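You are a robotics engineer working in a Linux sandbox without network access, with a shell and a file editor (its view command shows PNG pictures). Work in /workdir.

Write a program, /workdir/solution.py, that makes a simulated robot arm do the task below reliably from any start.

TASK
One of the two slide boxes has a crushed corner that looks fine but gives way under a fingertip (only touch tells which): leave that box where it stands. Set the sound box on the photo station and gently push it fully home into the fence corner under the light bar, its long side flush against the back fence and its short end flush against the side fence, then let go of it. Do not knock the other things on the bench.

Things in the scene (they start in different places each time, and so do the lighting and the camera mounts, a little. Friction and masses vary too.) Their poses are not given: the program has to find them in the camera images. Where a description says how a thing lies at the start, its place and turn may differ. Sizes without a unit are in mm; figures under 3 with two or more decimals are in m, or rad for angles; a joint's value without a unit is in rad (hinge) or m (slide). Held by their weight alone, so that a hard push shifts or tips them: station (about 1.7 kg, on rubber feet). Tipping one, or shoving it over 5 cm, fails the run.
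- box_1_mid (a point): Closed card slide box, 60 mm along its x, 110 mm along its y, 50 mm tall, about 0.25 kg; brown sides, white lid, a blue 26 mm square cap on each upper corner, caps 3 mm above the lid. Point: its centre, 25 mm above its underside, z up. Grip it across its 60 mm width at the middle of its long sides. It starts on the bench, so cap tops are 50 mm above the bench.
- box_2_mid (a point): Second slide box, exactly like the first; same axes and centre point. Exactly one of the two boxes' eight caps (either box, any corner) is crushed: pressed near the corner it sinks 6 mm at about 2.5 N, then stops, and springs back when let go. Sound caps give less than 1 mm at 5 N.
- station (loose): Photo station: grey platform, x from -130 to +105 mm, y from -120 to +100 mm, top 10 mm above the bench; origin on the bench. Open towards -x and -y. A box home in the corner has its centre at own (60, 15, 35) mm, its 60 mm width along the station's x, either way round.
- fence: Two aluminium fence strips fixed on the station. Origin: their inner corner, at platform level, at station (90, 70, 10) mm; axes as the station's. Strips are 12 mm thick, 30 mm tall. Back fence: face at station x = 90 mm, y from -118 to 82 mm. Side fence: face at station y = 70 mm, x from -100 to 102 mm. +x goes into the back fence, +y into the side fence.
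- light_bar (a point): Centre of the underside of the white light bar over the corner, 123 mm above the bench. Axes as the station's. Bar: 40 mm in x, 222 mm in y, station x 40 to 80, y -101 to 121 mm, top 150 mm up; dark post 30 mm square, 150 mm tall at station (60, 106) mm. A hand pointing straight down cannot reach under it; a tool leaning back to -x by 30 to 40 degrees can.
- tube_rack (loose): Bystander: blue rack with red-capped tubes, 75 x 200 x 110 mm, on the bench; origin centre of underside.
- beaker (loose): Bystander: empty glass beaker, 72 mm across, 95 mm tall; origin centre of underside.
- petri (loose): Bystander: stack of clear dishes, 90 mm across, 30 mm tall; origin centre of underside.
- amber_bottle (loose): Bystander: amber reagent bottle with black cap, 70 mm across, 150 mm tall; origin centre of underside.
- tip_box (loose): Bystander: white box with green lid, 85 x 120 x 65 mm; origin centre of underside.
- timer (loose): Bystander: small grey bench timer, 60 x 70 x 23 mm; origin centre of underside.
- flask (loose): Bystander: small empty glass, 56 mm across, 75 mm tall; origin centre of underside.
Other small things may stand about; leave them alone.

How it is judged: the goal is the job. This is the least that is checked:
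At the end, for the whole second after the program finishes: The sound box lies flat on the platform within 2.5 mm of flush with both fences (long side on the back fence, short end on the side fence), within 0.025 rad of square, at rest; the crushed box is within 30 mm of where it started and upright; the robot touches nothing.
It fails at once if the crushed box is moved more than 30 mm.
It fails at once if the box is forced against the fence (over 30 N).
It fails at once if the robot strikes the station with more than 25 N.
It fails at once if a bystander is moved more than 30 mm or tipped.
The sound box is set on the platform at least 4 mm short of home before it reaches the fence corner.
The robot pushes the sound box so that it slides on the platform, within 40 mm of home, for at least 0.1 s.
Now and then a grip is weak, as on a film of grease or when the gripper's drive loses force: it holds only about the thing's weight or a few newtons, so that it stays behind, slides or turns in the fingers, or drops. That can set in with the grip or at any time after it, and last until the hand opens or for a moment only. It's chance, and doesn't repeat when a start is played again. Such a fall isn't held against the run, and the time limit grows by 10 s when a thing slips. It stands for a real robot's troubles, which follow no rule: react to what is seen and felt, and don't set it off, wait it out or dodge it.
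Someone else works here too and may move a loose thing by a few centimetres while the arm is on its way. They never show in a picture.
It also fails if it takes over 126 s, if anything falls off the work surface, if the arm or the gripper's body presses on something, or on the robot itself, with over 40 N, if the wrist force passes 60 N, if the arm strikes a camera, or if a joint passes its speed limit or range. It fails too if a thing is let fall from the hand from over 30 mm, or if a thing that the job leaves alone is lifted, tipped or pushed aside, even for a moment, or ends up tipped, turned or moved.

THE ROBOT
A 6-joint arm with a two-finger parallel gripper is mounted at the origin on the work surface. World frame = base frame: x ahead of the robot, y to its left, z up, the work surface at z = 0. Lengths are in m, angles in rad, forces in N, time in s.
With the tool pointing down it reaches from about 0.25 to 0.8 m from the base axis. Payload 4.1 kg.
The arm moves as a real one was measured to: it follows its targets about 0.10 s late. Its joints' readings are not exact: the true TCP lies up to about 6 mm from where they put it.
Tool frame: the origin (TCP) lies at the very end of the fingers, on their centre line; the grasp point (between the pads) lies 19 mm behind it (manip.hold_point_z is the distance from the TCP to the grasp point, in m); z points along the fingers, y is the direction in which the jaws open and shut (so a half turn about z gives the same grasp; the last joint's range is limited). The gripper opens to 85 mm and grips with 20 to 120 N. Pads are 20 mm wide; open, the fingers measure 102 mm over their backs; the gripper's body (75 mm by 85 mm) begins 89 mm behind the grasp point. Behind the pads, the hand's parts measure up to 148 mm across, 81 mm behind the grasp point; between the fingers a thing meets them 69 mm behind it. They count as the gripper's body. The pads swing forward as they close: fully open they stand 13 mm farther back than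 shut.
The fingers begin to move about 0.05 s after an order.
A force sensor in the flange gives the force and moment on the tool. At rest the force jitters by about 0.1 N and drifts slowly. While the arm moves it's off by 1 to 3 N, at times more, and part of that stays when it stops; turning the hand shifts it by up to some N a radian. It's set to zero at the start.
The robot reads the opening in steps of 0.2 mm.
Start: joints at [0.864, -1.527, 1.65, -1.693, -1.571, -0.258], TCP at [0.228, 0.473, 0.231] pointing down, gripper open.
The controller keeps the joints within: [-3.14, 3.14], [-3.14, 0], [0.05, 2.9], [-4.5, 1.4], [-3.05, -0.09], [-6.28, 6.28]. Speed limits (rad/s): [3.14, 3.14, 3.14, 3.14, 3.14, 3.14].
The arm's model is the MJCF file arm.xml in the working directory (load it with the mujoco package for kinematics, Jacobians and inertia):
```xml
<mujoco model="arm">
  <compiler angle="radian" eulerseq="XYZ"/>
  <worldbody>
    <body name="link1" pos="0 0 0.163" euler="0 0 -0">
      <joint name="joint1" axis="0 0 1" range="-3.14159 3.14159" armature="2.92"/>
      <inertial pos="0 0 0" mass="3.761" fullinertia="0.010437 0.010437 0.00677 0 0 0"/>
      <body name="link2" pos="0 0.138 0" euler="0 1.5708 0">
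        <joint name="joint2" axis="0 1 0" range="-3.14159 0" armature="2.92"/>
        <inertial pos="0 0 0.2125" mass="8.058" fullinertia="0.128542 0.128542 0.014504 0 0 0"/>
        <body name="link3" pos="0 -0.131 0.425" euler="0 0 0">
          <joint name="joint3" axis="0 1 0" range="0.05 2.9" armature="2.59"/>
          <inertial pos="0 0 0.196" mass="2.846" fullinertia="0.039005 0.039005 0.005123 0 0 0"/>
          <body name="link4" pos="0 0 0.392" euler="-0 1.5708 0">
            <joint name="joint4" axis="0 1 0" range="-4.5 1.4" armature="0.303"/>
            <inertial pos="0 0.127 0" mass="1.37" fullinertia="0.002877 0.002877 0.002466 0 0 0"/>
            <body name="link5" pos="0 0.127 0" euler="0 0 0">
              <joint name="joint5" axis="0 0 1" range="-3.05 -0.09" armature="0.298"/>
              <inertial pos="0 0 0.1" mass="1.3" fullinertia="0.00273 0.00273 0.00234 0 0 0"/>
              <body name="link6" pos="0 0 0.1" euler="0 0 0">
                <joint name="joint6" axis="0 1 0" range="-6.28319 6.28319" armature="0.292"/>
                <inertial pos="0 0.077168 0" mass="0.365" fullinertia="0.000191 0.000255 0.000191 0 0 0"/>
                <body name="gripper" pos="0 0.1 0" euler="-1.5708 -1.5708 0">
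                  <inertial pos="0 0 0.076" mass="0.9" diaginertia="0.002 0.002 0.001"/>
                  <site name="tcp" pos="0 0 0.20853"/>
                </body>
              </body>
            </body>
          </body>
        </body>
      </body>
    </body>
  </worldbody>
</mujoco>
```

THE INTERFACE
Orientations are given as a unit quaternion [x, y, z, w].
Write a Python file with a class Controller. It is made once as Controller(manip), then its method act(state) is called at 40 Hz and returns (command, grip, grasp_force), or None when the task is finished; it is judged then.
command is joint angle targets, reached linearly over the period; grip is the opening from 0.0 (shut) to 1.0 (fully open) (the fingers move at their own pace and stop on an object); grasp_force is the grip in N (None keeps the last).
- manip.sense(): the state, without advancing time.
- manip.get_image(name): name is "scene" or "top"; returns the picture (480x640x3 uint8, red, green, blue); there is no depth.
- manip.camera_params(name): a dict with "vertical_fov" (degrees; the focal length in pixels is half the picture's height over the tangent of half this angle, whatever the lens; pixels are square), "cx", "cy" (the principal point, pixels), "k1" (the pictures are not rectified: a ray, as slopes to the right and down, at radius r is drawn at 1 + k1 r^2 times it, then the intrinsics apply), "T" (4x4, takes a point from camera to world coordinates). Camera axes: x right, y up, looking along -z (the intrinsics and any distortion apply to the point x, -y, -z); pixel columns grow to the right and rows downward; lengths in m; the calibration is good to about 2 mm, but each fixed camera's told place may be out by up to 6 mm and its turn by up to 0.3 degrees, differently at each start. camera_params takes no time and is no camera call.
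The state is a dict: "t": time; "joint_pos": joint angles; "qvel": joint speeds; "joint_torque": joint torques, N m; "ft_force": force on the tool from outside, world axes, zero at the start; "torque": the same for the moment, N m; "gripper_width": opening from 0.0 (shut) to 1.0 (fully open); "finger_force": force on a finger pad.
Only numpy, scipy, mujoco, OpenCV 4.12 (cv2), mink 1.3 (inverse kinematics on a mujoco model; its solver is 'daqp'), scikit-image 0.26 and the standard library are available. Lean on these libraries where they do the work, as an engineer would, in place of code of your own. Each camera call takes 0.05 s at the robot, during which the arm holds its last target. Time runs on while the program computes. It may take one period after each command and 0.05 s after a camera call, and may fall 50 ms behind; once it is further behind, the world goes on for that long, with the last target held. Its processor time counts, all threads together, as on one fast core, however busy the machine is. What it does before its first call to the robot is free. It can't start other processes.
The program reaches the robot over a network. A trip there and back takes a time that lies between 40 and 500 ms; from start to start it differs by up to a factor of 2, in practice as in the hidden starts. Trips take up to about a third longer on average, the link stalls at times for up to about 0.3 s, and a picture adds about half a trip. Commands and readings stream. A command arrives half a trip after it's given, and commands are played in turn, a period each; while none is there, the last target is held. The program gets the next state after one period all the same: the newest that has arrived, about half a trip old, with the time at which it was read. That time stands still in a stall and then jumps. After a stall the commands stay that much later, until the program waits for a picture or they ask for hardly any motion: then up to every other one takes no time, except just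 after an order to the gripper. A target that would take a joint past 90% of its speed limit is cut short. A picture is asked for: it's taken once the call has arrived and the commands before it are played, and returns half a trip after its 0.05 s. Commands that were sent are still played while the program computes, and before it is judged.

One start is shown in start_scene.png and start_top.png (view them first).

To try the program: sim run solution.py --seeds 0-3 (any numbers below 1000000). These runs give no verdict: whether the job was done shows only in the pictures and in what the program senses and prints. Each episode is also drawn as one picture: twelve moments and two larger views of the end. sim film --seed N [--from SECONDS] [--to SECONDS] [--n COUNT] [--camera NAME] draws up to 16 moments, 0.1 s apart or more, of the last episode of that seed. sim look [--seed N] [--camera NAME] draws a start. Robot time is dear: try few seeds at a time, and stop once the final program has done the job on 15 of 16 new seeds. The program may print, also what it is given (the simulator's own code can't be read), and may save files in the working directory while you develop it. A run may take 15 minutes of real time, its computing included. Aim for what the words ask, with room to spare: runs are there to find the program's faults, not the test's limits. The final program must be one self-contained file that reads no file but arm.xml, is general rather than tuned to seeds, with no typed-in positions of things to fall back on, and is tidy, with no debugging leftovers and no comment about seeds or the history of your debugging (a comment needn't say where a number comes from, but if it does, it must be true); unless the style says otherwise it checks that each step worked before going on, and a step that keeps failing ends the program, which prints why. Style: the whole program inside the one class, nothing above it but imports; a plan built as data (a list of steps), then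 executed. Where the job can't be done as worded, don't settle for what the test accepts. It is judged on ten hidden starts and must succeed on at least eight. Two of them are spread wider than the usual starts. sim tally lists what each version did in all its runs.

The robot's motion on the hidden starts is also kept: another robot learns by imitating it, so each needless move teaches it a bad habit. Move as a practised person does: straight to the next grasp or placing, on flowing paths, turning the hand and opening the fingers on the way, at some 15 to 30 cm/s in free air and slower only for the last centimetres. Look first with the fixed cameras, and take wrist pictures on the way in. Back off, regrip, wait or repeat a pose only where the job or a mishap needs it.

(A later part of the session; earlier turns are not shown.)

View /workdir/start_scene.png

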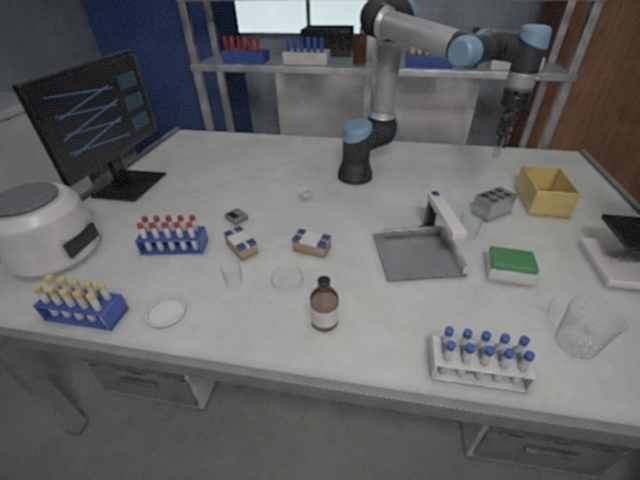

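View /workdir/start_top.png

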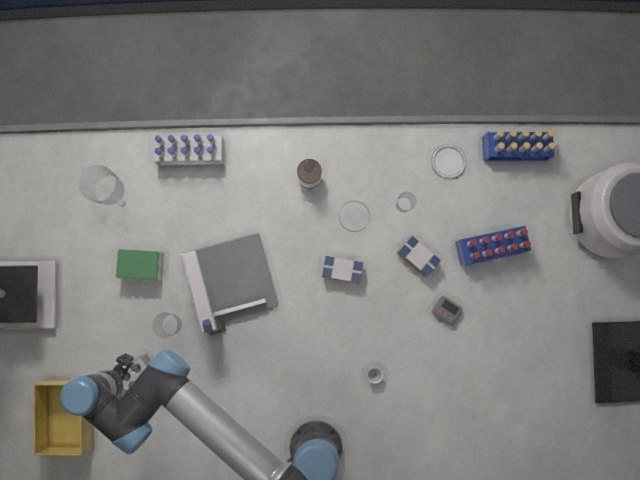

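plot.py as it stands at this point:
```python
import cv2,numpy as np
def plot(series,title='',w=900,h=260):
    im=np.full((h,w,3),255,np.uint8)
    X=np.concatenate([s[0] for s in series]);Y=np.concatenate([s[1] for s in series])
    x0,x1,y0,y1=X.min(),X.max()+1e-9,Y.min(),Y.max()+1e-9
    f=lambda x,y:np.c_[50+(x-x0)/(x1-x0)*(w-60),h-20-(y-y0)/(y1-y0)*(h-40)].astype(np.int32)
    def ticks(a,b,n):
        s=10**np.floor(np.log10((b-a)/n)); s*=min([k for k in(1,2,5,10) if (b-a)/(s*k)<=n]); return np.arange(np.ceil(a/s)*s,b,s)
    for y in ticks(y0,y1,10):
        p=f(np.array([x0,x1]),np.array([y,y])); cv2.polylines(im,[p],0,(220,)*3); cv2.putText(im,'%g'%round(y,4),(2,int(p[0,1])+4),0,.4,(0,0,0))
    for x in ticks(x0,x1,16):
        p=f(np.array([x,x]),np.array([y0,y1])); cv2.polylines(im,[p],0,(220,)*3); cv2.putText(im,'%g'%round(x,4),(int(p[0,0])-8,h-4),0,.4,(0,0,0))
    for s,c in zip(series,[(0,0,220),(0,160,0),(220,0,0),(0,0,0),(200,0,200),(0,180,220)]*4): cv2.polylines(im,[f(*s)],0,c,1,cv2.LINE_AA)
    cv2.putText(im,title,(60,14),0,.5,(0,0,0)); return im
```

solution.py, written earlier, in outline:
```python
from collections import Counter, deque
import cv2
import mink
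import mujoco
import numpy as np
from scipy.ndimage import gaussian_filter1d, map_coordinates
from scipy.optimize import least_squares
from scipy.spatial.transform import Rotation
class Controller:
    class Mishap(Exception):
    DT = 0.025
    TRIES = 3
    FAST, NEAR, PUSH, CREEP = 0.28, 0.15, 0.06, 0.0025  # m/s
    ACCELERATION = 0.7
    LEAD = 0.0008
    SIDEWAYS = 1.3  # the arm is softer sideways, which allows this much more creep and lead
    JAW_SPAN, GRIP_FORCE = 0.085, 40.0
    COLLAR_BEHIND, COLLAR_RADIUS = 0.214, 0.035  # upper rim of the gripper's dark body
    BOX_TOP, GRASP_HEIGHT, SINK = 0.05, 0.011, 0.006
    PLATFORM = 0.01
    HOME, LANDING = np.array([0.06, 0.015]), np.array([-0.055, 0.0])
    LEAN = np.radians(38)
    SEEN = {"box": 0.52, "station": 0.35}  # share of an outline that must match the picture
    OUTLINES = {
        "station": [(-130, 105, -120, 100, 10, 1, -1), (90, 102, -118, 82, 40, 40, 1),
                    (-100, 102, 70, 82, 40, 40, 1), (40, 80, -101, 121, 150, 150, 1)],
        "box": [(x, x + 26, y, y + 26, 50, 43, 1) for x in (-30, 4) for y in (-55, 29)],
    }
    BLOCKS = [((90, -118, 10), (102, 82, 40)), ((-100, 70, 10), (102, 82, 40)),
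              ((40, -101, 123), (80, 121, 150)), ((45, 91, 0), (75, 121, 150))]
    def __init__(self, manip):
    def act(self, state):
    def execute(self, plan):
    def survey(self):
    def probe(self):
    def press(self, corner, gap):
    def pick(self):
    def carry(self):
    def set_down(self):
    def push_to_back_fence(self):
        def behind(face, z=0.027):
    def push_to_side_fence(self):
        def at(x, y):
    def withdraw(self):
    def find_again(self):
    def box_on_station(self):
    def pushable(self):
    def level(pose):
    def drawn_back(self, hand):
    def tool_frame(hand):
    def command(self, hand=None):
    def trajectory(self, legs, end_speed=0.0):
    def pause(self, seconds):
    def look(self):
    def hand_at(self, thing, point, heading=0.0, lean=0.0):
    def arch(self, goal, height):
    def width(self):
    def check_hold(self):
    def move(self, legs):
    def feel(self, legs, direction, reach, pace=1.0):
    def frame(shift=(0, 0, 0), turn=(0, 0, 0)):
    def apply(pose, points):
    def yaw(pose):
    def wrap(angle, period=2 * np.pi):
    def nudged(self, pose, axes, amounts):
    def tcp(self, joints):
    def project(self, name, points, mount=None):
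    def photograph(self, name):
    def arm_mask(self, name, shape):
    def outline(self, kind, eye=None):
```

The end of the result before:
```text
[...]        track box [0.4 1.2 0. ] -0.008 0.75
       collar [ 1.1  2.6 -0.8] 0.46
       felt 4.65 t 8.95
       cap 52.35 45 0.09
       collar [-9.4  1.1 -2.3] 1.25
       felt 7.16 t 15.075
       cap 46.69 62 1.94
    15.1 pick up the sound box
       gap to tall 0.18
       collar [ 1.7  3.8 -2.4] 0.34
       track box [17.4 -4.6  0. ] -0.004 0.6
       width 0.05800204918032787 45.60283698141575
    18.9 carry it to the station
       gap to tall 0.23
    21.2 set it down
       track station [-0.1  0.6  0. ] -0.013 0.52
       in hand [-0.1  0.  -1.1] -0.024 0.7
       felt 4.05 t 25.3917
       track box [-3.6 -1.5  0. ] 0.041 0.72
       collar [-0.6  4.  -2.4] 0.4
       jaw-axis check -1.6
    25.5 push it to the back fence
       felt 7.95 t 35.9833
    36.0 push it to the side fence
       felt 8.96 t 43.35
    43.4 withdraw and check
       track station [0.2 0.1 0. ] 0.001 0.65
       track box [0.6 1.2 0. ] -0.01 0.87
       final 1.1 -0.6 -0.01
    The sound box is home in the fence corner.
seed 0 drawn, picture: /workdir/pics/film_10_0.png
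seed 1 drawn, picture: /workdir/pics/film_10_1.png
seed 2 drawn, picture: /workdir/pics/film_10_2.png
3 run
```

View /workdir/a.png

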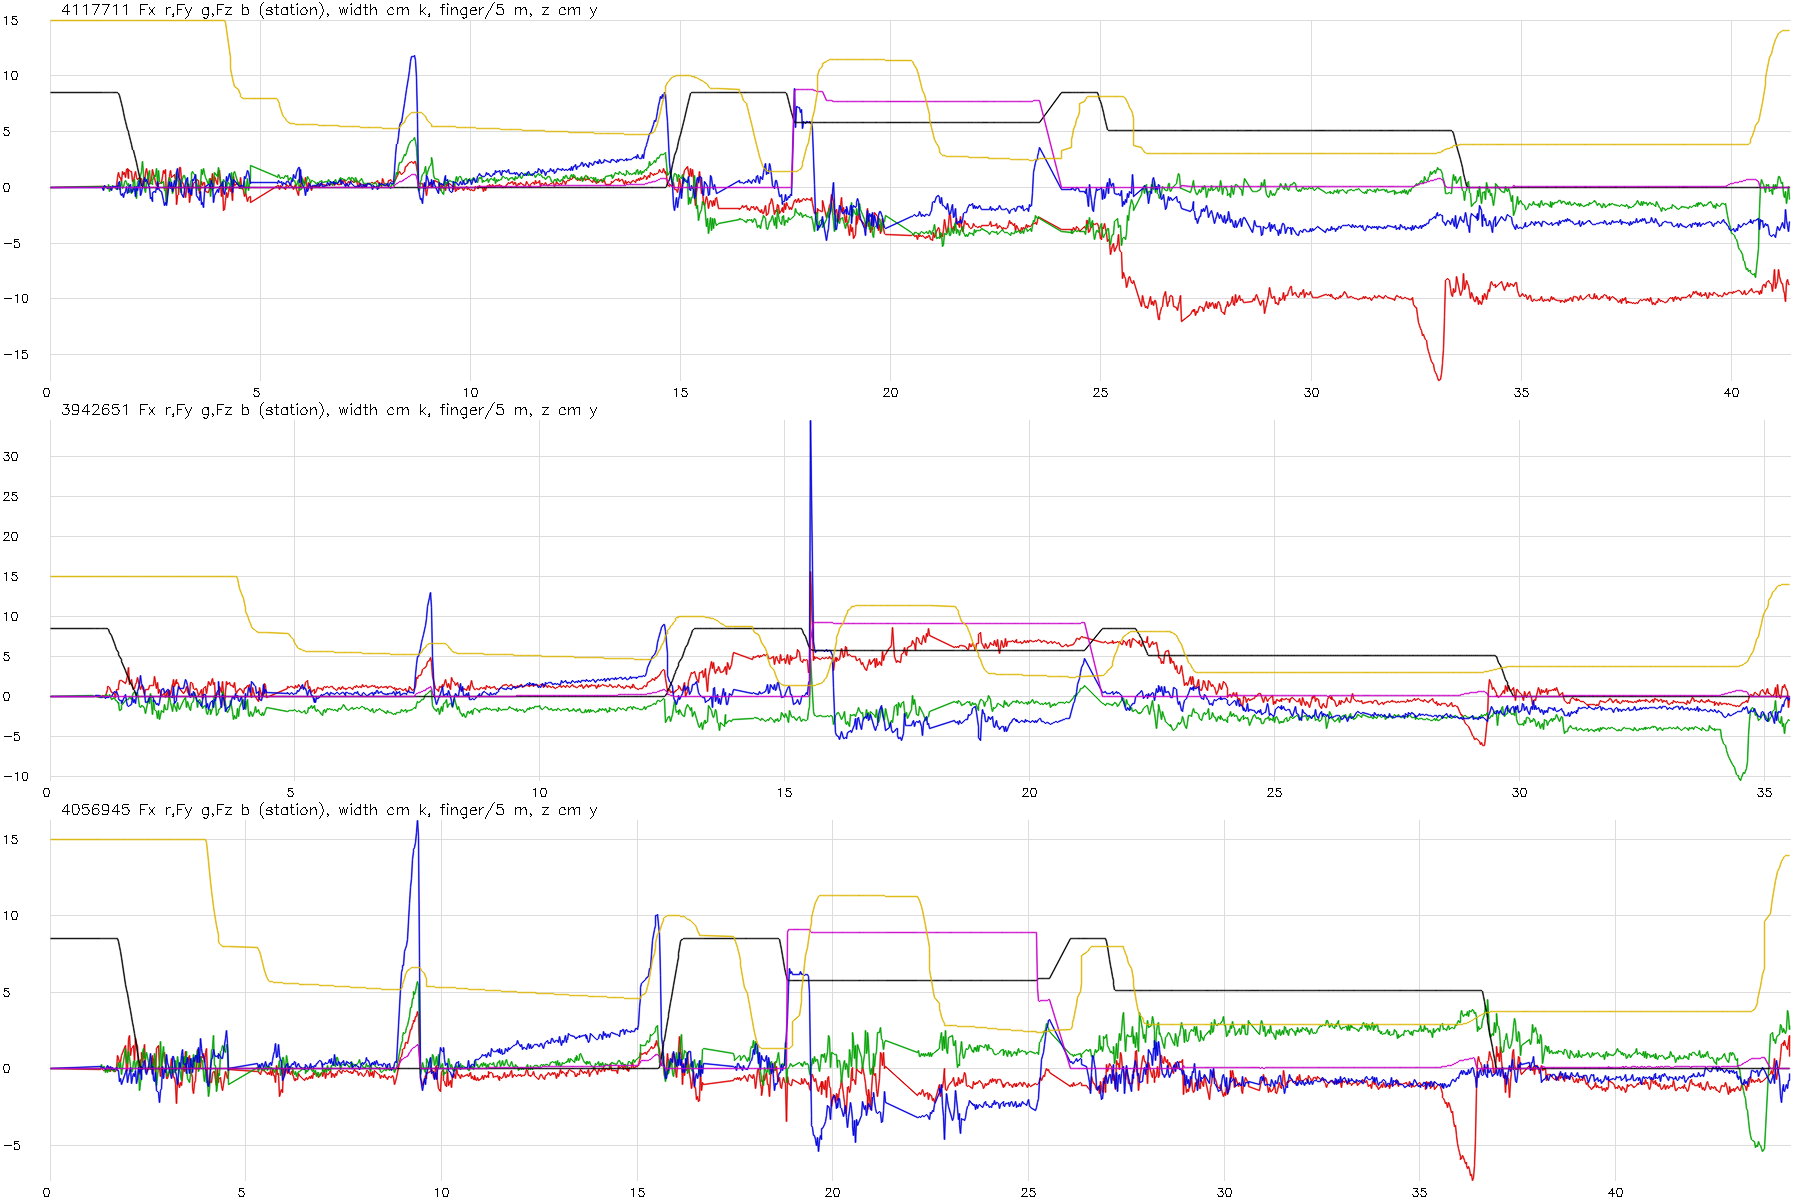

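```bash
cd /workdir; python - <<'E'
import pickle; from plot import *
d=pickle.load(open('data/r_4056945.pkl','rb'));rows=[]
for a,b in((5,16),(27,44)):
    log=[l for l in d['log'] if a<l[1]['t']<b]; g=lambda n:np.array([l[1][n] for l in log])
    rows.append(plot([(g('t'),g('finger_force').clip(-1,4)),(g('t'),g('ft_force')[:,2].clip(-1,4))],'',1800,300))
cv2.imwrite('a.png',np.vstack(rows))
E
cat > ov.py <<'E'
import pickle,sys,cv2,numpy as np
from solution import Controller
np.set_printoptions(precision=3,suppress=True)
class M:
    def __init__(s,d): s.d=d
    def get_image(s,n): return s.im
    def camera_params(s,n): return s.d['cams'][n]
def load(k):
    d=pickle.load(open('data/r_%s.pkl'%k,'rb')); c=Controller(M(d)); return d,c
def view(c,p):
    tag,n,im,c.hand,q,c.grip,c.offset,c.station,c.box=p; c.target.update(q); c.manip.im=im; return c.photograph(n)
if __name__=='__main__':
  rows=[]
  for k in sys.argv[1:]:
    d,c=load(k); r=[]
    for p in d['pics'][2:]:
        tag,n,im=p[:3]; v=view(c,p)
        ctr=c.hand[:3] if 'withdraw' not in tag and 'again' not in tag else d['box'][:3,3]+(0,0,.05)
        x0,y0=c.project(n,ctr).astype(int)-(37,40)
        r.append(cv2.resize(im[y0:y0+85,x0:x0+75],None,fx=4,fy=4,interpolation=cv2.INTER_CUBIC)[...,::-1])
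    rows.append(np.hstack((r[-6:]+[r[0]*0]*6)[:6]))
  cv2.imwrite('b.png',np.vstack(rows))
E
python ov.py 4117711 3942651 4056945
cat > mix.py <<'E'
from ov import *
rng=np.random.default_rng(0)
for k in sys.argv[1:]:
    d,c=load(k)
    for i,p in enumerate(d['pics']):
        if i in(0,1,4): continue
        v=view(c,p); b=c.box if i<4 else d['box'] if i>5 else c.station@c.frame((*c.LANDING,.01))
        b=c.search('box',[v],b[:3,3],(.05,.05),[c.yaw(b)]) if i==3 else b
        im=p[2].astype(np.float32); bench=np.median(im[160:360:4,::4],axis=(0,1)); out=''
        for w in(1,.7,.4):
            v['box']=cv2.GaussianBlur(w*im[...,2]/bench[2]-im[...,0]/bench[0],(0,0),.7); R=[]
            for j in range(8):
                q,s=c.refine('box',c.nudged(b,(0,1,5),rng.normal(size=3)*(.002,.002,.03)),[v]); R.append([*(q-b)[:2,3]*1e3,c.wrap(c.yaw(q)-c.yaw(b))*57,s])
            out+='| %5.1f %5.1f %5.1f %.2f sd %.1f %.1f %.1f '%(*np.mean(R,0),*np.std(R,0)[:3])
        print(i,out)
E
python mix.py 4117711 3942651 4056945
```

View /workdir/a.png

View /workdir/b.png

```text
2 |   1.0   0.2  -1.2 0.75 sd 0.0 0.0 0.1 |   2.4   0.1  -0.9 0.79 sd 0.0 0.0 0.0 |   2.9   0.3  -0.8 0.73 sd 0.0 0.0 0.0 
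3 |  -2.8  -2.7  -0.0 0.85 sd 0.0 0.1 0.1 |  -1.5  -1.1   0.0 0.85 sd 0.0 0.0 0.0 |  -0.5  -0.7  -0.1 0.81 sd 0.1 0.1 0.0 
5 |  -0.8   2.3   1.9 0.66 sd 0.1 1.0 0.8 |  -0.8   1.2   0.9 0.85 sd 0.0 0.1 0.1 |  -0.9   1.6   0.7 0.81 sd 0.0 0.1 0.1 
6 |  -1.4  -0.4  -0.2 0.76 sd 0.0 0.1 0.1 |   1.1   0.3  -0.7 0.85 sd 0.0 0.0 0.0 |   1.9   0.2  -1.0 0.74 sd 0.1 0.1 0.1 
7 |   1.0   0.2  -0.2 0.70 sd 0.0 0.0 0.0 |  -0.1  -2.8   0.8 0.70 sd 0.0 0.0 0.0 |   0.8  -3.6  -1.7 0.56 sd 0.8 1.7 2.1 
2 |   0.7  -0.1   0.0 0.75 sd 0.1 0.0 0.0 |   2.1   0.3   0.4 0.83 sd 0.0 0.0 0.1 |   2.4   0.6   0.6 0.88 sd 0.0 0.0 0.0 
3 |  -5.1  -2.1   0.3 0.75 sd 0.1 0.1 0.1 |  -4.2  -2.4   0.7 0.76 sd 0.2 0.1 0.1 |  -3.9  -2.6   1.0 0.73 sd 0.1 0.0 0.1 
5 |  -0.4   2.4   0.0 0.72 sd 0.0 0.1 0.1 |  -0.4   3.3  -0.9 0.71 sd 0.1 0.2 0.3 |  -0.4   3.3  -1.0 0.67 sd 0.1 0.3 0.2 
6 |  -0.1  -1.2   0.2 0.59 sd 0.1 0.1 0.1 |   1.6  -1.5  -0.5 0.65 sd 0.0 0.0 0.1 |   1.7  -1.3  -1.0 0.65 sd 0.1 0.1 0.0 
7 |   0.1   0.9   0.0 0.70 sd 0.0 0.0 0.1 |  -0.9   4.2  -1.6 0.44 sd 2.4 3.3 2.4 |   0.5  -4.3   2.2 0.52 sd 1.7 5.3 1.1 
2 |   0.4   1.1  -0.4 0.75 sd 0.0 0.0 0.0 |   2.3   1.2   0.1 0.73 sd 0.0 0.0 0.0 |   3.0   1.1   0.6 0.71 sd 0.0 0.0 0.1 
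3 |  -0.2  -0.0  -1.6 0.60 sd 0.0 0.0 0.0 |   0.5  -0.2   0.1 0.88 sd 0.0 0.0 0.0 |   0.7  -0.2   0.1 0.88 sd 0.0 0.0 0.0 
5 |  -3.7  -1.3   2.2 0.72 sd 0.0 0.2 0.2 |  -3.5   0.5   1.7 0.75 sd 0.1 0.7 0.2 |  -3.5   2.2   1.0 0.70 sd 0.2 0.4 0.6 
6 |  -0.7   1.9  -0.2 0.81 sd 0.1 0.4 0.5 |   0.4   2.8  -0.8 0.68 sd 0.3 1.8 2.4 |   0.5   1.4   0.6 0.72 sd 0.4 2.1 2.6 
7 |   0.1  -1.2   0.8 0.70 sd 0.1 0.0 0.0 |  -0.5  -2.1   0.7 0.68 sd 0.1 0.1 0.1 |   0.0  -4.1  -0.0 0.61 sd 0.5 1.5 1.6
```

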